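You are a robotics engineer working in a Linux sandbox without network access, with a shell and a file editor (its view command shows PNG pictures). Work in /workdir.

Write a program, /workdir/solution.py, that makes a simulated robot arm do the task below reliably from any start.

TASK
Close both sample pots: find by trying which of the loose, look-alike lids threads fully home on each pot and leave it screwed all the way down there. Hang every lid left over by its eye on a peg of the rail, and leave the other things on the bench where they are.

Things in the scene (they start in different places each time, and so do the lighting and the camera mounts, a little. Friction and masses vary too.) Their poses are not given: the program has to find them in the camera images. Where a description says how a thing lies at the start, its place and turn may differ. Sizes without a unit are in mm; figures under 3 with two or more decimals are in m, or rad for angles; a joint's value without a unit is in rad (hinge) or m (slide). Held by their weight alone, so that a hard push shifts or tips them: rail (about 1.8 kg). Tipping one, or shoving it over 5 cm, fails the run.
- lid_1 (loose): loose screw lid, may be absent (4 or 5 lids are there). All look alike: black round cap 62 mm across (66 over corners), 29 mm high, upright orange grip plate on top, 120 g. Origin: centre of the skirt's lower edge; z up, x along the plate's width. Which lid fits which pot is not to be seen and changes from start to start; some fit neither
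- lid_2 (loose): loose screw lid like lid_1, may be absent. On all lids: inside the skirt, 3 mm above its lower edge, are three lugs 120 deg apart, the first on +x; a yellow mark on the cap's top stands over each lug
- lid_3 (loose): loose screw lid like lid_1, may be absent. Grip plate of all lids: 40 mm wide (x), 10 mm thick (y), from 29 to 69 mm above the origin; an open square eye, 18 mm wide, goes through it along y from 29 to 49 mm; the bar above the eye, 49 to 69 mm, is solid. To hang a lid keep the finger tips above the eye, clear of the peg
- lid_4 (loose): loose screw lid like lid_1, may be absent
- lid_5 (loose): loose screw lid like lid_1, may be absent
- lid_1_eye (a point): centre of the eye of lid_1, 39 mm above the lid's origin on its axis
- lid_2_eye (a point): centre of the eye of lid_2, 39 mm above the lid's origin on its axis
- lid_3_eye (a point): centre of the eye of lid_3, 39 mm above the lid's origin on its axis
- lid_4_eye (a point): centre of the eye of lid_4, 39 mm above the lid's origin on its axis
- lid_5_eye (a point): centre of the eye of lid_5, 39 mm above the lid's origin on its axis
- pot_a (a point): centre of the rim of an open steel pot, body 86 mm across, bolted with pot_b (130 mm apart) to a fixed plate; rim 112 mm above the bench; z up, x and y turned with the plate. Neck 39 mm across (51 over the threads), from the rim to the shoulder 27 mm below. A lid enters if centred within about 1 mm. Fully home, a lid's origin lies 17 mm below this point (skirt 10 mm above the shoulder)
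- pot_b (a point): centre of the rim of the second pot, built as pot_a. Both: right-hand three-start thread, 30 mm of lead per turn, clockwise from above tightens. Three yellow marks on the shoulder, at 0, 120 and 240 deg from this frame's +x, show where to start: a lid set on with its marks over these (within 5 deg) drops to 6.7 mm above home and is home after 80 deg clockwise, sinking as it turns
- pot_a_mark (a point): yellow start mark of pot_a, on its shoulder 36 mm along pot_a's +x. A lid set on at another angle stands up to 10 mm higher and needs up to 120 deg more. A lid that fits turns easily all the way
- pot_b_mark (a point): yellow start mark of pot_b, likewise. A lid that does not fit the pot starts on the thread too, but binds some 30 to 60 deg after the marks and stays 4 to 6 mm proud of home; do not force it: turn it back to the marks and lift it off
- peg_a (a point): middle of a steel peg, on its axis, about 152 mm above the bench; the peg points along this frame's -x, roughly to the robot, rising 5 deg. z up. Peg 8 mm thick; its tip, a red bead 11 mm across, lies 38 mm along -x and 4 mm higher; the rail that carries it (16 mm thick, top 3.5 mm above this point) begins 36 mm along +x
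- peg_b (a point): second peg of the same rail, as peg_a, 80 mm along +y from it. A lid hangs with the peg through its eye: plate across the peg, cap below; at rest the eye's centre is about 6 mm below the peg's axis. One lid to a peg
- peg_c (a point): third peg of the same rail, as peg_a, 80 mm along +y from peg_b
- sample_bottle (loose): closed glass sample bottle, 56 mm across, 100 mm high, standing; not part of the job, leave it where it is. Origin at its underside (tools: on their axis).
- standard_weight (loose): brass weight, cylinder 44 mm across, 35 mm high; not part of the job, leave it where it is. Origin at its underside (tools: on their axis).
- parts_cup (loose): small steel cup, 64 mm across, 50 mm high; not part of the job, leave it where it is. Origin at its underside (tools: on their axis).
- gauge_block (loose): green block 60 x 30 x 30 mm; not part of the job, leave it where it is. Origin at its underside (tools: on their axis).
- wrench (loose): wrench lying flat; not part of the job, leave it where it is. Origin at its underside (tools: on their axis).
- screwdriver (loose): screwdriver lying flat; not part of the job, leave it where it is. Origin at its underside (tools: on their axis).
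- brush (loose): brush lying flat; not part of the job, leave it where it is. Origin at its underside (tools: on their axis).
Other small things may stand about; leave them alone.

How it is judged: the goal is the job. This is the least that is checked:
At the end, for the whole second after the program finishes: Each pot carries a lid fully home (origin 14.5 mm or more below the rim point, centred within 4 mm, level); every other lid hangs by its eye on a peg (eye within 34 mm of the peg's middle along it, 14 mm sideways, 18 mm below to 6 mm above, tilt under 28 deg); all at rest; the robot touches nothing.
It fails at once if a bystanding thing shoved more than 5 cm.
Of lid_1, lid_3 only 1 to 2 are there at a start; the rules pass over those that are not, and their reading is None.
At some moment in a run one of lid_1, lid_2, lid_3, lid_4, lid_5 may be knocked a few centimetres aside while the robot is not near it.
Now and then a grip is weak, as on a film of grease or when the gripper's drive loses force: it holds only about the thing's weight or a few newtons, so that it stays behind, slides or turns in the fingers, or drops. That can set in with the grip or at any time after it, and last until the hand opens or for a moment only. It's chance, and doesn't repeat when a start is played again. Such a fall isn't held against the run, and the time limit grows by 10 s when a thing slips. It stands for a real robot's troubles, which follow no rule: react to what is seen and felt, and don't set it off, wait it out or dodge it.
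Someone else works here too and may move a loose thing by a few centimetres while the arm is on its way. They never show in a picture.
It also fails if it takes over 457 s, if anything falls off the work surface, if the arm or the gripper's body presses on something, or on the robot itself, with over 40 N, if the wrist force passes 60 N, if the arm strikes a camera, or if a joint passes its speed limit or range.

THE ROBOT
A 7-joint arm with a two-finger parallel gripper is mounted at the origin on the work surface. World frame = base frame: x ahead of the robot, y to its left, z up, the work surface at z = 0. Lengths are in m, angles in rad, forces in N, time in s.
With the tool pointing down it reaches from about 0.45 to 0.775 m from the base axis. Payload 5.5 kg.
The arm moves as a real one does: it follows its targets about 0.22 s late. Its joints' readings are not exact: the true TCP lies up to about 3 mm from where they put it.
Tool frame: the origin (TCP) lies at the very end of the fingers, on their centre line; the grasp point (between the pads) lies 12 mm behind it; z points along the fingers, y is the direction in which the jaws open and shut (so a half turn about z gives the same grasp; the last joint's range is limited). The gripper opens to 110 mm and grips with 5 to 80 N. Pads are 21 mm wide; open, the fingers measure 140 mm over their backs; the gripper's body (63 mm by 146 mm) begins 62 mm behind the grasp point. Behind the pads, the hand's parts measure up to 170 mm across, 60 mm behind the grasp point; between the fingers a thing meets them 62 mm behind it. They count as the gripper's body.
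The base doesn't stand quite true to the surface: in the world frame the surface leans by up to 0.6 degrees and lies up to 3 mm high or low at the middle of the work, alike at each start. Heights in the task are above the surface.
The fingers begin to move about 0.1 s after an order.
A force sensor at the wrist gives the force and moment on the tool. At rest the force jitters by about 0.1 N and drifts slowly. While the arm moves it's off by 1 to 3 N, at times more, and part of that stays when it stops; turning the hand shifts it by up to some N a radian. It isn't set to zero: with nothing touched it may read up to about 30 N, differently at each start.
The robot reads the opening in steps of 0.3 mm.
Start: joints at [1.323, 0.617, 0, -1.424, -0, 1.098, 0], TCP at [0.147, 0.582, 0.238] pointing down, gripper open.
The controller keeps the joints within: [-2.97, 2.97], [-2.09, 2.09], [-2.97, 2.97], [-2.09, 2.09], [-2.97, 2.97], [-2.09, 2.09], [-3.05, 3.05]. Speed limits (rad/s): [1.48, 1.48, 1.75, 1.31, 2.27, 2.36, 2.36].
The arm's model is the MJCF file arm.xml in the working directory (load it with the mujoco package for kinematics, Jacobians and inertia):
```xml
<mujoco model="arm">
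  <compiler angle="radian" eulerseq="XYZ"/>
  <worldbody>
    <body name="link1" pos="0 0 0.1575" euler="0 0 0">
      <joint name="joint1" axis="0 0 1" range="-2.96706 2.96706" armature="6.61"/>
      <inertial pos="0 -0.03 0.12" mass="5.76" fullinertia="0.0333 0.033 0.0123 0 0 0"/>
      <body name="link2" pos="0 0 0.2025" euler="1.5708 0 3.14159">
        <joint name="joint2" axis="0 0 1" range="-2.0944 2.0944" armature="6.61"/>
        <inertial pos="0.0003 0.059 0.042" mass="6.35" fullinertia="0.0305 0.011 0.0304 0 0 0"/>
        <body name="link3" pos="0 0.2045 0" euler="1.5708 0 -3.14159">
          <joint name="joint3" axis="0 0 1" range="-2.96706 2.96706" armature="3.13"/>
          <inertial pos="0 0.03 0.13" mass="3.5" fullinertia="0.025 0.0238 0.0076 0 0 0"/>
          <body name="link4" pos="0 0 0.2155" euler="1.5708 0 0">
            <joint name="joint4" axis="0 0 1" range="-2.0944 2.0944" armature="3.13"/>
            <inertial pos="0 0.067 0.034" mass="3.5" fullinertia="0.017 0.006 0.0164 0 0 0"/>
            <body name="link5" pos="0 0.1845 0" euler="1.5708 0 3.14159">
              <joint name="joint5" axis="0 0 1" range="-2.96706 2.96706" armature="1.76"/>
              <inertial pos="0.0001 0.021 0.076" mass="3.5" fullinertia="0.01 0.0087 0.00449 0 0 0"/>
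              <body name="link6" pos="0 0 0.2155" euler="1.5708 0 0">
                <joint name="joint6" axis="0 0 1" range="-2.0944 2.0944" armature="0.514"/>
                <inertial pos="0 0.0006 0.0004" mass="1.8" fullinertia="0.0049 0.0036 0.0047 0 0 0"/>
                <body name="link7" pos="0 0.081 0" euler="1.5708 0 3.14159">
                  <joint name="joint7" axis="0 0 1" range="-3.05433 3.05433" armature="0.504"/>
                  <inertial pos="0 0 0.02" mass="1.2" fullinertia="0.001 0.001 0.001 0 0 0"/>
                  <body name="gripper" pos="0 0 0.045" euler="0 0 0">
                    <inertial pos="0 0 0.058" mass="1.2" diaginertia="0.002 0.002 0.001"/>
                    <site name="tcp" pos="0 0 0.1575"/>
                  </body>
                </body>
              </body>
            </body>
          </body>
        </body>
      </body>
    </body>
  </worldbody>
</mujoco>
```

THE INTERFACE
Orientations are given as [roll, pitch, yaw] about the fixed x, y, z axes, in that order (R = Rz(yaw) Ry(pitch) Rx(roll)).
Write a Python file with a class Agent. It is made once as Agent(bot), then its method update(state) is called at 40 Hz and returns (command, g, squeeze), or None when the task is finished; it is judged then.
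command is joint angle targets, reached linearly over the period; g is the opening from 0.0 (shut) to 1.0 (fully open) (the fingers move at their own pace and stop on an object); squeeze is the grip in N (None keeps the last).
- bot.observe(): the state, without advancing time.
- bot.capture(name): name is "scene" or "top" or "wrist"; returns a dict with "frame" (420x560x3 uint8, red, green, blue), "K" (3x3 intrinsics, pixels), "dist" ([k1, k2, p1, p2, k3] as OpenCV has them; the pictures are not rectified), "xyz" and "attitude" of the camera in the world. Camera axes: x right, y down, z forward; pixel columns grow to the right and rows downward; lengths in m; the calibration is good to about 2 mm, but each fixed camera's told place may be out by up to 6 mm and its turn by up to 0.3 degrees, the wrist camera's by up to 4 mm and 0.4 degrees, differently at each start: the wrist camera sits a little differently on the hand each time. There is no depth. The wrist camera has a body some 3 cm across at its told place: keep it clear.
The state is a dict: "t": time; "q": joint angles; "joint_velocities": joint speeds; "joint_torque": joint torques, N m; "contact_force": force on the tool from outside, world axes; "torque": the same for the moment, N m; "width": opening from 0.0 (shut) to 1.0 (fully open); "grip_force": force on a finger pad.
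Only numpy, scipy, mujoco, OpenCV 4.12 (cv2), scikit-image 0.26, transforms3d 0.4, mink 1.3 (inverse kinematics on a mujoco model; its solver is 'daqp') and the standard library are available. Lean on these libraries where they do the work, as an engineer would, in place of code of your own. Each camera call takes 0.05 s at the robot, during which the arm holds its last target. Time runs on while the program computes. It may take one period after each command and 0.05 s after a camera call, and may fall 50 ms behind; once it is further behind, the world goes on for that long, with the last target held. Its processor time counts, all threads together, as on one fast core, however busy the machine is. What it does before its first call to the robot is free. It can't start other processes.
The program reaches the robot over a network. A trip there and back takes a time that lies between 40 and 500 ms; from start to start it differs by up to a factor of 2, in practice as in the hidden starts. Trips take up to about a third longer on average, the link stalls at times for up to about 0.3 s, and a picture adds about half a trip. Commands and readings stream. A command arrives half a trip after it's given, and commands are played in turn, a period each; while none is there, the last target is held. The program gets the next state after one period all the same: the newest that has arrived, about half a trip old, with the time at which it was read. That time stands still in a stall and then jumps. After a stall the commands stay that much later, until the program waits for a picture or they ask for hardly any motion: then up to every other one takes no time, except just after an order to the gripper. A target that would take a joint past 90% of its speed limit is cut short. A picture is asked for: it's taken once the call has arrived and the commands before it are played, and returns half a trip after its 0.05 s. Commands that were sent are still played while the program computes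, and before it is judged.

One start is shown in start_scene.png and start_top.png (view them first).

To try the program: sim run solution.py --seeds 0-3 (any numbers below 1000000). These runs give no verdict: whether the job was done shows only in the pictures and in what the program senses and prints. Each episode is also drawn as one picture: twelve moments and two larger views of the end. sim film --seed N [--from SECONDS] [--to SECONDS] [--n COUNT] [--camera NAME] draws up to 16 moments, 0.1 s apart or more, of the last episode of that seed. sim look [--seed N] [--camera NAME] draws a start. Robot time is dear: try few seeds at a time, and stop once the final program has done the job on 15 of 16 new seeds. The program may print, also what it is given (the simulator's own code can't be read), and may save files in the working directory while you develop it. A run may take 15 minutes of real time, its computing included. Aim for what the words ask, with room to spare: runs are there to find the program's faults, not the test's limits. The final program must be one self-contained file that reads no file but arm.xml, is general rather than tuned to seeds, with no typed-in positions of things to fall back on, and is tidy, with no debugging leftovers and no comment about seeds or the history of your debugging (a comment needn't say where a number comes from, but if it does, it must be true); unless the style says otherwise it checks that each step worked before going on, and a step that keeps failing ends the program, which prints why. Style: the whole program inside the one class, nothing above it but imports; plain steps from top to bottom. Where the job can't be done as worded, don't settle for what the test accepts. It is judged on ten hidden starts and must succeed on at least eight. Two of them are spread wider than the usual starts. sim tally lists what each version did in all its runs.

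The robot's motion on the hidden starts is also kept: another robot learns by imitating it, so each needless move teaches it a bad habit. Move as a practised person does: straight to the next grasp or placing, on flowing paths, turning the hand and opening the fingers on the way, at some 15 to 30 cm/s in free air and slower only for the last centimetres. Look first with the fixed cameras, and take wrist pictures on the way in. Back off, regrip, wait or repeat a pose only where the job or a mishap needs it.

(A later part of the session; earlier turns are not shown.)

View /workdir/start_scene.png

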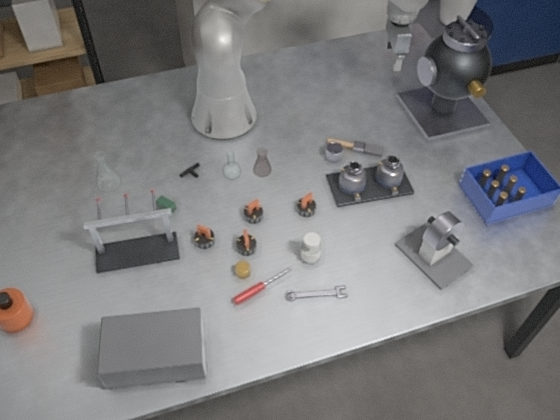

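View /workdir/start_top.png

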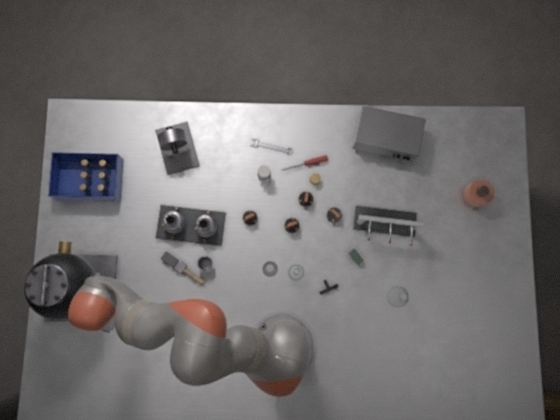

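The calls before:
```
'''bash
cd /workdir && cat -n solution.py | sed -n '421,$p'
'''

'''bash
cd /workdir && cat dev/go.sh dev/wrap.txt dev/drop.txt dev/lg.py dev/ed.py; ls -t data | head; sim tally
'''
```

```text
   421	
   422	    def let_go(self, lid):
   423	        """Free the hand and note where to look for the lid."""
   424	        if self.held is None:
   425	            return
   426	        lid.frame = self.tool(self.measured_pose()) @ self.held
   427	        x, y, _ = lid.frame[:3, 3]
   428	        if self.width() < 0.005:
   429	            self.held = None
   430	            on_pot = [x, y, self.stand[2, 3] - 0.01]
   431	            lid.frame = self.frame([x, y, self.bench()] if self.pot_under(on_pot) is None else on_pot, yaw=self.yaw_of(lid.frame))
   432	        elif self.pot_under((self.tool(self.pose) @ self.held)[:3, 3]) is not None:
   433	            yield from self.release(self.OPEN)
   434	        else:
   435	            place = self.carry_pose(np.r_[self.free_spots(lid, [x, y])[0], self.bench() + 0.001], self.pose[3])
   436	            try:
   437	                yield from self.travel(place + [0, 0, self.CRUISE, 0, 0], (place + [0, 0, 0.05, 0, 0], 0.18), (place + [0, 0, 0.018, 0, 0], 0.06))
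   438	                yield from self.set_down(lid, place, self.OPEN)
   439	            except self.Mishap:
   440	                yield from self.let_go(lid)
   441	
   442	    def free_spots(self, lid, near):
   443	        """Places on the bench where a lid can stand and be gripped from above, the nearest first."""
   444	        spots, balls = self.floor, self.obstacles(but=lid)
   445	        apart = np.linalg.norm(spots[:, None] - balls[:, :2], axis=2) - balls[:, 3]
   446	        spots = spots[(apart > np.where(balls[:, 2] > 0.1, 0.09, 0.055)).all(1)]
   447	        if not len(spots):
   448	            raise self.Failed("there is no free place on the bench to set a lid down")
   449	        return spots[np.argsort(np.linalg.norm(spots - near, axis=1))]
   450	
   451	    # ------------------------------------------------------------------ room for the hand
   452	
   453	    def obstacles(self, but=None):
   454	        """Pots, rail and lids as balls [x, y, z, radius]."""
   455	        def lid_balls(frame):
   456	            return [np.r_[self.apply(frame, [0, 0, 0.012]), 0.034], np.r_[self.apply(frame, [0, 0, 0.05]), 0.028]]
   457	
   458	        balls = []
   459	        for pot in range(2):
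   460	            balls += [np.r_[self.rim(pot) - [0, 0, depth], 0.046] for depth in (0.044, 0.08)]
   461	            if pot not in self.open_pots:
   462	                balls += lid_balls(self.frame(self.rim(pot) - [0, 0, self.HOME]))
   463	        for peg, middle in enumerate(self.PEGS):
   464	            balls += [np.r_[self.apply(self.rail, middle + [x, 0, -self.PEG_RISE * x]), 0.006] for x in np.arange(-0.038, 0.04, 0.008)]
   465	            if peg not in self.free_pegs:
   466	                balls += lid_balls(self.rail @ self.frame(middle + [-0.01, 0, -0.045]))
   467	        balls += [np.r_[self.apply(self.rail, [0.044, y, -0.004]), 0.011] for y in np.arange(-0.115, 0.116, 0.01)]
   468	        balls += [np.r_[self.apply(self.rail, [0.05, y, -z]), 0.014] for y in (-0.105, 0.105) for z in np.arange(0.02, 0.15, 0.02)]
   469	        for lid in self.others(but) if but else []:
   470	            balls += lid_balls(lid.frame)
   471	        return np.array(balls)
   472	
   473	    def clear(self, poses, opening, balls, held=None):
   474	        """Whether hand and held lid pass through the poses within reach and without touching a ball."""
   475	        back = opening / 2 + 0.02
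   476	        parts = np.array([[[-0.013, -back, -0.074], [0.013, back, 0]],  # fingers
   477	                          [[-0.032, -0.074, -0.16], [0.032, 0.074, -0.072]],  # body
   478	                          [[-0.085, -0.003, -0.156], [0, 0.034, -0.12]],  # camera
   479	                          [[-0.065, -0.065, -0.36], [0.065, 0.065, -0.16]]])  # wrist
   480	        for start, end in zip(poses, poses[1:]):
   481	            for pose in np.linspace(start, end, int(np.linalg.norm(end[:3] - start[:3]) / 0.015 + abs(end - start)[3:].max() / 0.15) + 2):
   482	                hand = self.tool(pose)
   483	                if not 0.415 < np.linalg.norm(self.apply(hand, [0, 0, -0.2835]) - [0, 0, 0.36]) < 0.81:  # wrist from shoulder
   484	                    return False
   485	                centres = ((balls[:, :3] - hand[:3, 3]) @ hand[:3, :3])[:, None]
   486	                gaps = np.linalg.norm(centres - np.clip(centres, parts[:, 0], parts[:, 1]), axis=2)
   487	                if held is not None:
   488	                    gaps = np.c_[gaps, np.linalg.norm(centres[:, 0] - self.apply(held, [0, 0, 0.015]), axis=1) - 0.033]
   489	                if (gaps - balls[:, 3:]).min() < 0.008:
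   490	                    return False
   491	        return True
   492	
   493	    def solvable(self, poses):
   494	        q = self.q
   495	        for start, end in zip([self.pose, *poses], poses):
   496	            for pose in np.linspace(start, end, 6)[1:]:
   497	                q = self.solve(pose, q, 4)
   498	                if np.linalg.norm(self.reach.compute_error(self.arm)) > 0.003:
   499	                    return False
   500	        return True
   501	
   502	    # ------------------------------------------------------------------ moving
   503	
   504	    def travel(self, goal, *then, short=0.0, speed=FAST):
   505	        """Go to the goal over whatever is in between, and on through the legs `then`; or stop `short` of it."""
   506	        balls, share = self.obstacles(), np.linspace(0, 1, 41)
   507	        line = self.pose + share[:, None] * (goal - self.pose)
   508	        apart = np.linalg.norm(line[:, None, :2] - balls[:, :2], axis=2) - balls[:, 3]
   509	        tops = balls[:, 2] + balls[:, 3] + 0.022
   510	        hanging = 0 if self.held is None else self.held[2, 3]
   511	        need = np.maximum(np.where(apart < 0.045, tops + hanging, 0), np.where(apart < 0.095, tops - 0.072, 0)).max(1)
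   512	        need = np.maximum(need, min(goal[2], self.CRUISE + hanging))
   513	        need[[0, -1]] = np.maximum(need[[0, -1]], [self.pose[2], goal[2]])
   514	        corners = [0]
   515	        while corners[-1] < 40:  # a string pulled taut over the heights needed
   516	            i = corners[-1]
   517	            corners.append(40 - np.argmax(np.round((need[i + 1:] - need[i]) / (share[i + 1:] - share[i]), 6)[::-1]))
   518	        last = max(1, round(40 * (1 - short / max(np.linalg.norm((goal - self.pose)[:2]), 1e-6))))
   519	        line[:, 2] = np.interp(share, share[corners], need[corners])
   520	        line[:last + 1, 3:] = np.linspace(self.pose[3:], goal[3:], last + 1)
   521	        yield from self.move(*[(line[i], speed) for i in corners if i < last], (line[last], speed), *then)
   522	
   523	    def path(self, *legs):
   524	        """A pose for each period along the legs (pose, speed), with the corners and ends eased."""
   525	        poses, times = [self.pose], [0.0]
   526	        for pose, speed in legs:
   527	            change = pose - poses[-1]
   528	            poses.append(pose)
   529	            times.append(times[-1] + max(np.linalg.norm(change[:3]) / speed, abs(change[3]) / self.TURN, abs(change[4]) / 0.7, 1e-4))
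   530	        window = np.hanning(17) / np.hanning(17).sum()
   531	        clock = np.arange(-14, times[-1] / self.DT + 15) * self.DT
   532	        return np.transpose([np.convolve(np.interp(clock, times, values), window, "valid") for values in np.transpose(poses)])
   533	
   534	    def move(self, *legs):
   535	        for pose in self.path(*legs):
   536	            yield from self.step(pose)
   537	
   538	    def step(self, pose):
   539	        if self.held is not None and self.width() < 0.005:
   540	            raise self.Mishap("the lid slipped out of the fingers")
   541	        start, goal = self.q, self.solve(pose, self.q, 2)
   542	        periods = max(1, int(np.ceil(np.max(abs(goal - start) / (0.85 * self.JOINT_SPEED * self.DT)))))
   543	        self.pose = pose
   544	        for self.q in np.linspace(start, goal, periods + 1)[1:]:
   545	            yield
   546	
   547	    def wait(self, seconds):
   548	        for _ in range(round(seconds / self.DT)):
   549	            yield
   550	
   551	    def solve(self, pose, q, rounds):
   552	        self.arm.update(q)
   553	        self.reach.set_target(mink.SE3.from_matrix(self.tool(pose)))
   554	        for _ in range(rounds):
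   555	            self.arm.integrate_inplace(mink.solve_ik(self.arm, [self.reach, self.elbow_up], 1.0, "daqp", 1e-6, limits=self.limits), 1.0)
   556	        return self.arm.q.copy()
   557	
   558	    def yaws_in_range(self, spot, yaws, turn=0.0):
   559	        """Those of the yaws that the last joint reaches, also after a clockwise turn; the nearest first."""
   560	        yaws = (np.asarray(yaws)[:, None] + 2 * np.pi * np.arange(-2, 3)).ravel()
   561	        joint7 = np.pi + np.arctan2(spot[1], spot[0]) - yaws
   562	        return sorted(yaws[(abs(joint7) < 2.95) & (abs(joint7 + turn) < 2.95)], key=lambda yaw: abs(yaw - self.pose[3]))
   563	
   564	    def nearest_yaw(self, spot, yaws):
   565	        return self.yaws_in_range(spot, yaws)[0]
   566	
   567	    def carry_pose(self, spot, yaw):
   568	        """Pose that holds the lid upright with its origin at the spot."""
   569	        pose = np.r_[0, 0, 0, yaw, np.arctan2(self.held[0, 2], -self.held[2, 2])]
   570	        pose[:3] = spot - self.tool(pose)[:3, :3] @ self.held[:3, 3]
   571	        return pose
   572	
   573	    def backed(self, pose, distance):
   574	        return pose - np.r_[distance * self.tool(pose)[:3, 2], 0, 0]
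   575	
   576	    # ------------------------------------------------------------------ feeling
   577	
   578	    def measured_pose(self):
   579	        q = self.state["q"]
   580	        self.arm.update(q)
   581	        hand = self.arm.get_transform_frame_to_world("tcp", "site").as_matrix()
   582	        rough = np.pi + q[0] - q[6]
   583	        return np.r_[hand[:3, 3], rough + (self.yaw_of(hand) - rough + np.pi) % (2 * np.pi) - np.pi, np.arcsin(hand[2, 0])]
   584	
   585	    def width(self):
   586	        return self.state["width"] * self.STROKE
   587	
   588	    def tare(self):
   589	        self.unloaded_force, self.unloaded_torque = self.state["contact_force"].copy(), self.state["torque"].copy()
   590	
   591	    def force(self):
   592	        return self.state["contact_force"] - self.unloaded_force
   593	
   594	    def torque(self):
   595	        return self.state["torque"] - self.unloaded_torque
   596	
   597	    # ------------------------------------------------------------------ the top camera
   598	
   599	    def survey(self):
   600	        """Find pots, rail and lids, and the free parts of the bench."""
   601	        self.mount = np.linalg.inv(self.tool(self.pose)) @ self.snap("wrist").told
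   602	        view, box, ring = self.snap("top"), self.box, self.ring
   603	        r, g, _ = cv2.split(view.rgb)
   604	        light, red = np.log(view.rgb.mean(2) + 10), np.clip((r - g) / (r + 10), 0, 1)
   605	        bench, allowed = self.plan_view(view, light, 0.01), abs(self.RADIUS - 0.6) < 0.22
   606	
   607	        def best(name, height, layers, yaws):
   608	            score, yaw = self.match(layers, np.radians(yaws), 0.19)
   609	            cell = np.unravel_index(np.argmax(score * allowed), score.shape)
   610	            if score[cell] < 0.5:
   611	                raise self.Failed(f"the top camera does not see the {name}")
   612	            return self.frame([*self.GRID[cell], height], yaw=yaw[cell])
   613	
   614	        # Two dark mouths in bright shoulders, on a dark plate.
   615	        self.stand = best("pots", 0.112, [
   616	            (bench, lambda x, y: (box(x, y, 0.082, 0.148) & ~box(x, y, 0.072, 0.138), box(x, y, 0.066, 0.132) & ring(x, abs(y) - 0.065, 0.055, 1))),
   617	            (self.plan_view(view, light, 0.1), lambda x, y: (ring(x, abs(y) - 0.065, 0.024, 0.04), ring(x, abs(y) - 0.065, 0, 0.014))),
   618	        ], np.arange(-90, 90, 5))
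   619	        # A bright bar over a dark foot, with three red beads before it.
   620	        allowed &= np.linalg.norm(self.GRID - self.stand[:2, 3], axis=2) > 0.15
   621	        self.rail = best("rail", 0.152, [
   622	            (bench, lambda x, y: (box(x - 0.062, y, 0.066, 0.14) & ~box(x - 0.062, y, 0.054, 0.128), box(x - 0.062, y, 0.047, 0.12))),
   623	            (self.plan_view(view, light, 0.155), lambda x, y: (box(x - 0.044, y, 0.007, 0.11), box(x - 0.044, y, 0.024, 0.11) & (abs(x - 0.044) > 0.012))),
   624	            (self.plan_view(view, 5 * red, 0.156), lambda x, y: (ring(x + 0.038, np.minimum(abs(y), abs(abs(y) - 0.08)), 0, 0.007), box(x + 0.038, y, 0.02, 0.1))),
   625	        ], np.arange(-76, 77, 4))
   626	        self.lids = self.standing_lids(view)
   627	        smooth = cv2.GaussianBlur(self.plan_view(view, np.log(view.rgb + 10), 0.02), (0, 0), 1.0)
   628	        clutter = cv2.morphologyEx(smooth, cv2.MORPH_GRADIENT, np.ones((3, 3))).max(2) > 0.09
   629	        for lid in self.lids:
   630	            clutter &= np.linalg.norm(self.GRID - lid.frame[:2, 3], axis=2) > 0.052
   631	        among_lids = np.any([np.linalg.norm(self.GRID - lid.frame[:2, 3], axis=2) < 0.14 for lid in self.lids], axis=0)
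   632	        free = (ndimage.distance_transform_edt(~clutter) * self.CELL > 0.044) & among_lids & (abs(self.RADIUS - 0.585) < 0.15)
   633	        self.floor = self.GRID[::3, ::3][free[::3, ::3]]
   634	
   635	    def standing_lids(self, view):
   636	        """Orange bars across dark discs."""
   637	        box, ring, yaws = self.box, self.ring, np.radians(np.arange(-90, 90, 10))
   638	        r, g, b = cv2.split(view.rgb)
   639	        light = self.plan_view(view, np.log(view.rgb.mean(2) + 10), 0.025)
   640	        disc, _ = self.match([(light, lambda x, y: (ring(x, y, 0.038, 0.05), ring(x, y, 0, 0.029) & (abs(y) > 0.011)))], yaws, 0.052)
   641	        bar, yaw = self.match([(self.plan_view(view, np.log(r + 10), 0.066), lambda x, y: (box(x, y, 0.02, 0.005), box(x, y, 0.016, 0.018) & (abs(y) > 0.009)))], yaws, 0.03)
   642	        red, yellow = (cv2.GaussianBlur(self.plan_view(view, colour / (r + 10), 0.055), (0, 0), 2) for colour in (r - g, g - b))
   643	        orange = (red > 0.06) & (yellow > 0.15 * red) & (yellow < 0.85 * red)
   644	        score = (disc + bar) * (orange & (bar > 0.2) & (disc > 0.25) & (abs(self.RADIUS - 0.58) < 0.24) & (self.GRID[..., 0] > 0.22))
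   645	        cells = np.argwhere((score == ndimage.maximum_filter(score, 21)) & (score > 0.6))
   646	        return [SimpleNamespace(frame=self.frame([*self.GRID[i, j], 0], yaw=yaw[i, j]), tried=[], mishaps=0, put_off=0) for i, j in cells]
   647	
   648	    def stray_lids(self):
   649	        """A last look for lids that are neither on a pot nor on a peg."""
   650	        view = self.snap("top")
   651	        homes = self.project(view, np.r_[self.apply(self.stand, self.RIMS + [0, 0, 0.03]), self.apply(self.rail, self.PEGS)])
< truncated lines 232-329 >
...     print('lid', self.unframe(found) * 1e3, (found - lid.frame)[:3, 3] * 1e3)
   750	                lid.frame = found
   751	                return True
   752	        return False
   753	
   754	    def standing_at(self, view, blob, floor, slack):
   755	        """Frame of a lid standing at about this height with its plate at the patch, or None."""
   756	        spot, _ = self.locate(view, blob, floor + 0.055)
   757	        outline = self.outline(view, spot)
   758	        guesses = [self.frame([*spot[:2], floor], yaw=yaw) for yaw in np.arange(12) * np.pi / 12]
   759	        rough = self.fit_lid(view, outline, [], min(guesses, key=lambda guess: abs(self.outside(view, outline, guess)).mean()), slack)
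   760	        options = [(self.pair_up(view, view.marks, self.apply(option, self.LID_MARKS), 0.007, (34, 68)), option)
   761	                   for option in (rough, rough @ self.frame(yaw=np.pi))]
   762	        pairs, rough = max(options, key=lambda option: len(option[0]))
   763	        found = self.fit_lid(view, outline, pairs, self.frame([*rough[:2, 3], floor], yaw=self.yaw_of(rough)), slack)
   764	        miss = np.median(abs(self.outside(view, outline, found)))
   765	        print('   standing', len(pairs), round(miss, 2))
   766	        return found if pairs and miss < 1.0 else None
   767	
   768	    def toppled_at(self, view, blob):
   769	        """Frame of a lid on its side whose cap covers dark pixels and whose plate covers orange ones, or None."""
   770	        corner = np.maximum(blob.centre.astype(int) - 120, 0)
   771	        window = np.s_[corner[1]:corner[1] + 240, corner[0]:corner[0] + 240]
   772	        orange, light = -np.ones(view.rgb.shape[:2]), cv2.GaussianBlur(view.rgb.mean(2)[window], (0, 0), 1.5)
   773	        orange[tuple(blob.pixels.T[::-1])] = 1
   774	        orange = orange[window]
   775	        dark = np.where(orange > 0, -1, np.clip(4 * (0.68 - light / np.median(light)), -1, 1))
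   776	        angles = np.arange(12) * np.pi / 6
   777	        cap = np.array([[0.033 * np.cos(angle), 0.033 * np.sin(angle), z] for angle in angles for z in (0, 0.029)])
   778	        lens = self.camera(view)[:3, 3]
   779	
   780	        def lying(x):  # place of the cap's middle, then bearing, tip and spin of its axis
   781	            frame = np.eye(4)
   782	            frame[:3, :3] = Rotation.from_euler("ZYZ", x[2:]).as_matrix()
   783	            frame[:3, 3] = [*(x[:2] - 0.015 * frame[:2, 2]), self.bench() - self.apply(frame, np.r_[cap, self.PLATE])[:, 2].min()]
   784	            return frame
   785	
   786	        def cost(x):
   787	            frame, drawn = lying(x), np.zeros(dark.shape, np.uint8)
   788	            layers = [(1, cap), (2, self.PLATE)]
   789	            for label, points in layers if (lens - self.apply(frame, [0, 0, 0.029])) @ frame[:3, 2] > 0 else layers[::-1]:
   790	                pixels = 8 * (self.project(view, self.apply(frame, points)) - corner)
   791	                cv2.fillConvexPoly(drawn, cv2.convexHull(pixels.astype(np.int32)), label, shift=3)
   792	            return -dark[drawn == 1].sum() - 2 * orange[drawn == 2].sum()
   793	
   794	        spot, _ = self.locate(view, blob, self.bench() + 0.02)
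   795	        starts = [np.r_[spot[:2] - 0.035 * self.heading(bearing), bearing, tip, spin]
   796	                  for bearing in np.arange(18) * np.pi / 9 for tip, spin in ((2.18, np.pi / 2), (1.57, 0), (1.57, 0.8), (1.57, 1.57), (1.57, -0.8))]
   797	        steps = np.r_[np.zeros((1, 5)), np.diag([0.008, 0.008, 0.2, 0.2, 0.4])]
   798	        fits = [minimize(cost, start, method="Nelder-Mead", options={"initial_simplex": start + steps, "maxfev": 160}) for start in sorted(starts, key=cost)[:4]]
   799	        best = min(fits, key=lambda fit: fit.fun)
   800	        cap_area = -best.fun * (np.linalg.norm(lens - spot) / view.K[0, 0]) ** 2
   801	        print('   toppled', best.x, cap_area * 1e6, [round(f.fun) for f in fits])
   802	        return lying(best.x) if cap_area > 0.0022 and np.cos(best.x[3]) < 0.5 else None
   803	
   804	    def hangs_on(self, view, peg):
   805	        guess = self.rail @ self.frame(self.PEGS[peg] + [-0.007, 0, -0.045], yaw=np.pi / 2)
   806	        bar = self.apply(guess, [0, 0, 0.055])
   807	        for spot, size in (self.locate(view, blob, bar[2]) for blob in view.plates):
   808	            if size > 200 and np.linalg.norm(spot - bar) < 0.025:
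   809	                outline = self.outline(view, spot)
   810	                found = self.fit_lid(view, outline, [], guess, [0.003, 0.02, 0.002, 0.1, 0.1, 0.1])
   811	                print('hung', self.unframe(np.linalg.inv(guess) @ found) * 1e3, np.median(abs(self.outside(view, outline, found))))
   812	                return np.median(abs(self.outside(view, outline, found))) < 1.5 and abs(found[2, 3] - guess[2, 3]) < 0.015
   813	        return False
   814	
   815	    def outline(self, view, spot):
   816	        """Points round the orange plate at the spot."""
   817	        near = [blob.pixels for blob in view.plates if np.linalg.norm(self.locate(view, blob, spot[2])[0] - spot) < 0.025]
   818	        hull = cv2.convexHull(np.vstack(near).astype(np.float32))[:, 0]
   819	        hull = np.r_[hull, hull[:1]]
   820	        length = np.r_[0, np.cumsum(np.linalg.norm(np.diff(hull, axis=0), axis=1))]
   821	        return np.transpose([np.interp(np.linspace(0, length[-1], 48, endpoint=False), length, side) for side in hull.T])
   822	
   823	    def outside(self, view, outline, frame):
   824	        """How many pixels each outline point lies outside the plate of a lid with this frame."""
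   825	        corners = self.project(view, self.apply(frame, self.PLATE))
   826	        corners = corners[cv2.convexHull(corners.astype(np.float32), returnPoints=False)[:, 0]]
   827	        edges = np.roll(corners, -1, 0) - corners
   828	        normals = edges[:, ::-1] * [1, -1] / np.linalg.norm(edges, axis=1, keepdims=True)
   829	        return np.max(outline @ normals.T - (corners * normals).sum(1), axis=1)
   830	
   831	    def fit_lid(self, view, outline, pairs, guess, slack):
   832	        _, marks, pixels = self.sighting(view, self.LID_MARKS, pairs)
   833	
   834	        def misfit(x):
   835	            frame = self.nudged(guess, x)
   836	            return np.r_[self.outside(view, outline, frame) / 3, (self.project(view, self.apply(frame, marks)) - pixels).ravel() / 0.4, x / slack]
   837	
   838	        return self.nudged(guess, least_squares(misfit, np.zeros(6), loss="soft_l1", x_scale=[0.001] * 3 + [0.03] * 3, ftol=1e-3).x)
   839	
   840	    def check_hold(self, view):
   841	        """Measure how the lid sits in the hand, from its marks and the near top edge of its plate."""
   842	        hand = view.told @ np.linalg.inv(self.mount)
   843	        guess = hand @ self.held
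   844	        pairs = self.pair_up(view, view.marks, self.apply(guess, self.LID_MARKS), 0.011, (34, 64))
   845	        pairs = [(j, blob) for j, blob in pairs if self.apply(self.held, self.LID_MARKS[j])[0] < 0]  # before the fingers
   846	        if not pairs:
   847	            raise self.Mishap("the lid is not in its place in the hand")
   848	        _, marks, pixels = self.sighting(view, self.LID_MARKS, pairs)
   849	        edge = [-0.0197 * np.sign(self.held[0, 0]), 0, 0.0687]
   850	        column, row = (self.project(view, self.apply(guess, edge)) + (pixels - self.project(view, self.apply(guess, marks))).mean(0)).astype(int)
   851	        jumps = np.sum(np.diff(np.log(view.rgb[row - 9:row + 15, column - 7:column + 8].mean(1) + 10), axis=0) ** 2, axis=1)
   852	        peak = np.argmax(np.convolve(jumps, [1, 1, 1], "valid")[1:-1]) + 2
   853	        edge_row = row - 8.5 + np.average(np.arange(peak - 2, peak + 3), weights=jumps[peak - 2:peak + 3])
   854	
   855	        def moved(x):
   856	            return self.nudged(guess, [x[0], x[1], x[2], 0, x[3], 0])
   857	
   858	        def misfit(x):
   859	            return np.r_[(self.project(view, self.apply(moved(x), marks)) - pixels).ravel() / 0.3,
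   860	                         self.project(view, self.apply(moved(x), edge))[1] - edge_row, x / [0.002, 0.003, 0.0008, 0.015]]
   861	
   862	        fit = least_squares(misfit, np.zeros(4), loss="soft_l1", x_scale=[0.001] * 3 + [0.02], ftol=1e-4)
   863	        seen = np.linalg.inv(self.camera(view)) @ moved(fit.x)
   864	        self.held = self.mount @ self.camera_fix @ seen
   865	        slid, pitch = self.apply(self.held, [0, 0, self.GRIP_Z])[2], np.arcsin(self.held[0, 2])
   866	        print('hold', len(pairs), self.apply(self.held, [0, 0, self.GRIP_Z]) * 1e3, 'pitch %.1f' % np.degrees(pitch), (fit.fun[:-5] * .3).round(1), 'edge %.1f' % fit.fun[-5], 'dx %.1f' % (fit.x[0] * 1e3))
   867	        doubt = 0.0035 if self.gripped_bars else 0.008  # at first the camera's seat is not known
   868	        if abs(fit.x[0]) > doubt or not -0.003 < slid < 0.007 or abs(pitch) > np.radians(4):
   869	            raise self.Mishap("the lid has shifted in the fingers")
   870	        self.gripped_bars = self.gripped_bars[-2:] + [self.apply(seen, [0, 0, 0.03])]
   871	        if self.open_pots and self.refine_pots(view, 0.008) < 2:
   872	            self.calibrate(view)
   873	        self.held = self.mount @ self.camera_fix @ seen
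   874	
   875	    # ------------------------------------------------------------------ pictures
   876	
   877	    def snap(self, name):
   878	        """An undistorted, white-balanced picture, with the coloured patches in it."""
   879	        shot = self.bot.capture(name)
   880	        self.state = self.bot.observe()
   881	        rgb = cv2.undistort(shot["frame"].astype(np.float32), shot["K"], shot["dist"])
   882	        lit = rgb[::4, ::4].reshape(-1, 3)
   883	        lit = lit[(lit.min(1) > 20) & (lit.max(1) < 240)]
   884	        rgb /= np.median(lit / lit.mean(1, keepdims=True), axis=0)
   885	        view = SimpleNamespace(rgb=rgb, K=shot["K"], told=self.frame(shot["xyz"], *shot["attitude"]), wrist=name == "wrist")
   886	        if view.wrist:
   887	            r, g, b = cv2.split(cv2.GaussianBlur(rgb, (0, 0), 0.6))
   888	            red, yellow = r - g, g - b
   889	            yellows = self.blobs(yellow - 0.45 * red, (yellow > 0.07 * (g + 40)) & (red < 0.8 * yellow) & (red > -0.4 * yellow))
   890	            view.marks = [blob for blob in yellows if np.linalg.cond(np.cov(blob.pixels.T)) > 2]  # oblong ones
   891	            view.beads = self.blobs(red, (red > 0.15 * (r + 20)) & (yellow < 0.2 * red))
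   892	            view.plates = self.blobs(red, (red > 0.11 * (r + 20)) & (yellow > 0.2 * red) & (yellow < 0.85 * red))
   893	        return view
   894	
   895	    @staticmethod
   896	    def blobs(strength, gate):
   897	        """Patches within the gate, cut at half their strength, with sub-pixel centres."""
   898	        peak = np.maximum(cv2.dilate(strength, np.ones((7, 7))), 1)
   899	        labels, _ = ndimage.label(gate & (strength > 0.5 * peak))
   900	        cover = np.clip(2 * strength / peak - 0.5, 0, 1)
   901	        found = []
   902	        for index, box in enumerate(ndimage.find_objects(labels), 1):
   903	            box = tuple(slice(max(side.start - 1, 0), side.stop + 1) for side in box)
   904	            inside = (labels[box] == index).astype(np.uint8)
   905	            if inside.sum() >= 15:
   906	                corner, weight = np.array([box[1].start, box[0].start]), cover[box] * cv2.dilate(inside, np.ones((3, 3)))
   907	                found.append(SimpleNamespace(centre=corner + ndimage.center_of_mass(weight)[::-1], area=weight.sum(), pixels=corner + np.argwhere(inside)[:, ::-1]))
   908	        return found
   909	
   910	    def camera(self, view):
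   911	        return view.told @ self.camera_fix if view.wrist else view.told
   912	
   913	    def project(self, view, points, camera=None):
   914	        camera = self.camera(view) if camera is None else camera
   915	        rays = (points - camera[:3, 3]) @ camera[:3, :3] @ view.K.T
   916	        return rays[..., :2] / rays[..., 2:]
   917	
   918	    def locate(self, view, blob, height):
   919	        """Place and size (mm2) of a patch, if it lies at this height."""
   920	        camera = self.camera(view)
   921	        ray = camera[:3, :3] @ np.linalg.solve(view.K, np.r_[blob.centre, 1])
   922	        depth = (height - camera[2, 3]) / ray[2]
   923	        return camera[:3, 3] + depth * ray, blob.area * (1e3 * depth / view.K[0, 0]) ** 2
   924	
   925	    def pair_up(self, view, blobs, points, reach, sizes=(38, 64)):
   926	        """Pairs (index of point, patch) under the common shift, within reach, that pairs the most."""
   927	        located = [(blob, *self.locate(view, blob, points[:, 2].mean())) for blob in blobs]
   928	        located = [(blob, spot) for blob, spot, size in located if sizes[0] < size < sizes[1]]
   929	        shifts = np.reshape([spot for _, spot in located], (-1, 1, 3))[..., :2] - points[:, :2]
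   930	        best = []
   931	        for shift in sorted(shifts[np.linalg.norm(shifts, axis=2) < reach], key=np.linalg.norm):
   932	            miss = np.linalg.norm(shifts - shift, axis=2)
   933	            best = max(best, [(j, located[i][0]) for j, i in enumerate(miss.argmin(0)) if miss[i, j] < min(reach, 0.011)], key=len)
   934	        return best
   935	
   936	    @staticmethod
   937	    def sighting(view, points, pairs):
   938	        return view, points[[j for j, _ in pairs]], np.reshape([blob.centre for _, blob in pairs], (-1, 2))
   939	
   940	    # ------------------------------------------------------------------ frames
   941	
   942	    @staticmethod
   943	    def frame(xyz=(0, 0, 0), roll=0.0, pitch=0.0, yaw=0.0):
   944	        matrix = np.eye(4)
   945	        matrix[:3, :3], matrix[:3, 3] = Rotation.from_euler("xyz", [roll, pitch, yaw]).as_matrix(), xyz
   946	        return matrix
   947	
   948	    @staticmethod
   949	    def unframe(frame):
   950	        return np.r_[frame[:3, 3], Rotation.from_matrix(frame[:3, :3]).as_euler("xyz")]
   951	
   952	    def tool(self, pose):
   953	        return self.frame(pose[:3], np.pi, -pose[4], pose[3])
   954	
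   955	    def nudged(self, frame, change):
   956	        """A lid's frame, shifted and turned about the middle of its bar."""
   957	        nudge, pivot = self.frame(change[:3], *change[3:]), np.array([0, 0, 0.06])
   958	        nudge[:3, 3] += pivot - nudge[:3, :3] @ pivot
   959	        return frame @ nudge
   960	
   961	    @staticmethod
   962	    def apply(frame, points):
   963	        return np.asarray(points) @ frame[:3, :3].T + frame[:3, 3]
   964	
   965	    @staticmethod
   966	    def yaw_of(frame):
   967	        return np.arctan2(frame[1, 0], frame[0, 0])
   968	
   969	    @staticmethod
   970	    def heading(yaw):
   971	        return np.array([np.cos(yaw), np.sin(yaw)])
```

```text
#!/bin/bash
cd /workdir; cat solution.py $2 dev/wrap.txt > dev/_run.py; sim run dev/_run.py --seeds $1


import pickle as _pk, time as _tm, traceback as _tb, os as _os
np.set_printoptions(precision=4, suppress=True, linewidth=170, legacy='1.25')
_Base = Agent
class _Bot:
    def __init__(s, bot, owner): s.b = bot; s.o = owner
    def observe(s): return s.b.observe()
    def capture(s, n):
        c = s.b.capture(n); s.o._pics.append((n, c, len(s.o._log), s.o._where(), s.b.observe()['t'], None if s.o.held is None else s.o.held.copy(), s.o.camera_fix.copy())); _pk.dump(('p', s.o._pics[-1]), s.o._f); return c
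class Agent(_Base):
    def __init__(s, bot):
        s._log = []; s._pics = []; s._last = None; s._t0 = _tm.time()
        s._name = f'/workdir/data/run_{s._t0:.2f}_{_os.urandom(2).hex()}.pks'; s._f = open(s._name, 'wb', buffering=0); print(s._name)
        super().__init__(_Bot(bot, s))
    def _where(s):
        import sys
        g = s.steps; out = []
        if g.gi_running:
            f = sys._getframe()
            while f: out.append(f.f_code.co_name); f = f.f_back
            return '/'.join(n for n in out[::-1] if hasattr(_Base, n) and n not in ('update', 'snap'))
        while g is not None and hasattr(g, 'gi_code'): out.append(g.gi_code.co_name); g = g.gi_yieldfrom
        return '/'.join(out)
    def update(s, st):
        try: r = super().update(st)
        except Exception: print(_tb.format_exc()); r = None
        s._log.append(dict(st=st, q=s.q.copy(), pose=s.pose.copy(), g=s.opening, f=s.squeeze, w=s._where(), held=None if s.held is None else s.held.copy(), dbg=getattr(s, 'dbg', None)))
        _pk.dump(('l', s._log[-1]), s._f)
        return r

_Plain = Agent
class Agent(_Plain):
    _rng = np.random.default_rng(); _drops = 0
    def update(s, st):
        r = super().update(st)
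        if r is None: return r
        if s.held is None: s._when = s._rng.integers(25, 110); s._n = 0
        else:
            s._n += 1
            if s._drops < 7 and s._when <= s._n < s._when + 10 and 'set_on' not in str(s._w()) and 'screw' not in s._w():
                if s._n == s._when: s._drops += 1; print('DROP', st['t'], s.pose)
                return r[0], 0.12, r[2]
        return r
    def _w(s):
        g = s.steps; out = []
        while g is not None and hasattr(g, 'gi_code'): out.append(g.gi_code.co_name); g = g.gi_yieldfrom
        return '/'.join(out)
import sys; sys.path.insert(0,'/workdir')
from common import *
import os; os.chdir('/workdir')
def load(k=-1): 
    f=k if isinstance(k,str) else sorted(glob.glob('/workdir/data/run_*'))[k]
    if not f.startswith('/'): f=glob.glob(f'/workdir/data/run_*{f}*')[0]
    if f.endswith('pkl'): return pickle.load(open(f,'rb'))
    o={'l':[],'p':[]}; h=open(f,'rb')
    try:
        while 1: k,v=pickle.load(h); o[k].append(v)
    except Exception: return o['l'],o['p']
def trace(log,t0,t1,n=4):
    f0=None
    for l in [l for l in log if t0<=l['st']['t']<=t1][::n]:
        st=l['st']; p,R=fk(st['q']); 
        if f0 is None: f0=st['contact_force']; m0=st['torque']
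        s=''
        if l['dbg'] is not None and l['held'] is not None:
            home,yaw=l['dbg']; o=p+R@l['held'][:3,3]-home; pc,Rc=fk(l['q']); oc=pc+Rc@l['held'][:3,3]-home
            a=lambda R:np.degrees((yaw-np.arctan2(R[1,0],R[0,0])+np.pi)%(2*np.pi)-np.pi)
            s='cmd %5.1f %5.1f %5.1f a%5.1f | meas %5.1f %5.1f %5.1f a%5.1f'%(*oc*1e3,a(Rc),*o*1e3,a(R))
        print('%6.2f'%st['t'],s,'| F %5.1f %5.1f %5.1f'%tuple(st['contact_force']-f0),'M %6.3f %6.3f %6.3f'%tuple(st['torque']-m0),'w %.1f g %.0f'%(st['width']*110,st['grip_force']),l['w'][4:])
def sheet(pics,idx,name='a.png',cols=3):
    ims=[]
    for i in idx:
        im=pics[i][1]['frame'].copy(); cv2.putText(im,'%d %.1f %s'%(i,pics[i][4],pics[i][3][4:]),(5,410),0,.5,(255,255,0),1); ims.append(im)
    while len(ims)%cols: ims.append(ims[0]*0)
    save(name,np.vstack([np.hstack(ims[r:r+cols]) for r in range(0,len(ims),cols)]))
class Ed:
    def __init__(s): s.s=open('/workdir/solution.py').read()
    def rep(s,a,b):
        assert s.s.count(a)>=1,a
        s.s=s.s.replace(a,b)
    def between(s,a,b,new):
        i=s.s.index(a); j=s.s.index(b,i); s.s=s.s[:i]+new+s.s[j:]
    def save(s): open('/workdir/solution.py','w').write(s.s)
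run_1799221438.75_2a79.pks
run_1799221438.82_41a5.pks
run_1799221438.90_f707.pks
run_1799221438.93_7540.pks
run_1799221193.98_510d.pkl
run_1799220862.67.pkl
run_1799220605.91.pkl
run_1799220605.88.pkl
run_1799220605.89.pkl
run_1799220410.19.pkl
version 1, dev/probe0.py: 2 runs, on seeds 0-1; peak wrist force 0 N, highest fall 0 mm
version 2, dev/probe0.py: 22 runs, on seeds 2-23; peak wrist force 0 N, highest fall 0 mm
version 3, dev/probe1.py: 1 runs, on seeds 0; peak wrist force 2 N, highest fall 0 mm
version 4, dev/_run.py: 1 runs, on seeds 0; peak wrist force 42 N, highest fall 0 mm
version 5, dev/_run.py: 1 runs, on seeds 0; peak wrist force 42 N, highest fall 90 mm
version 6, dev/_run.py: 4 runs, on seeds 0-3; peak wrist force 28 N, highest fall 2 mm
version 7, dev/_run.py: 2 runs, on seeds 1,3; peak wrist force 29 N, highest fall 1 mm
version 8, dev/_run.py: 2 runs, on seeds 4-5; peak wrist force 63 N, highest fall 98 mm
version 9, dev/_run.py: 4 runs, on seeds 3-6; peak wrist force 36 N, highest fall 23 mm
The program as it stands hasn't run.
```

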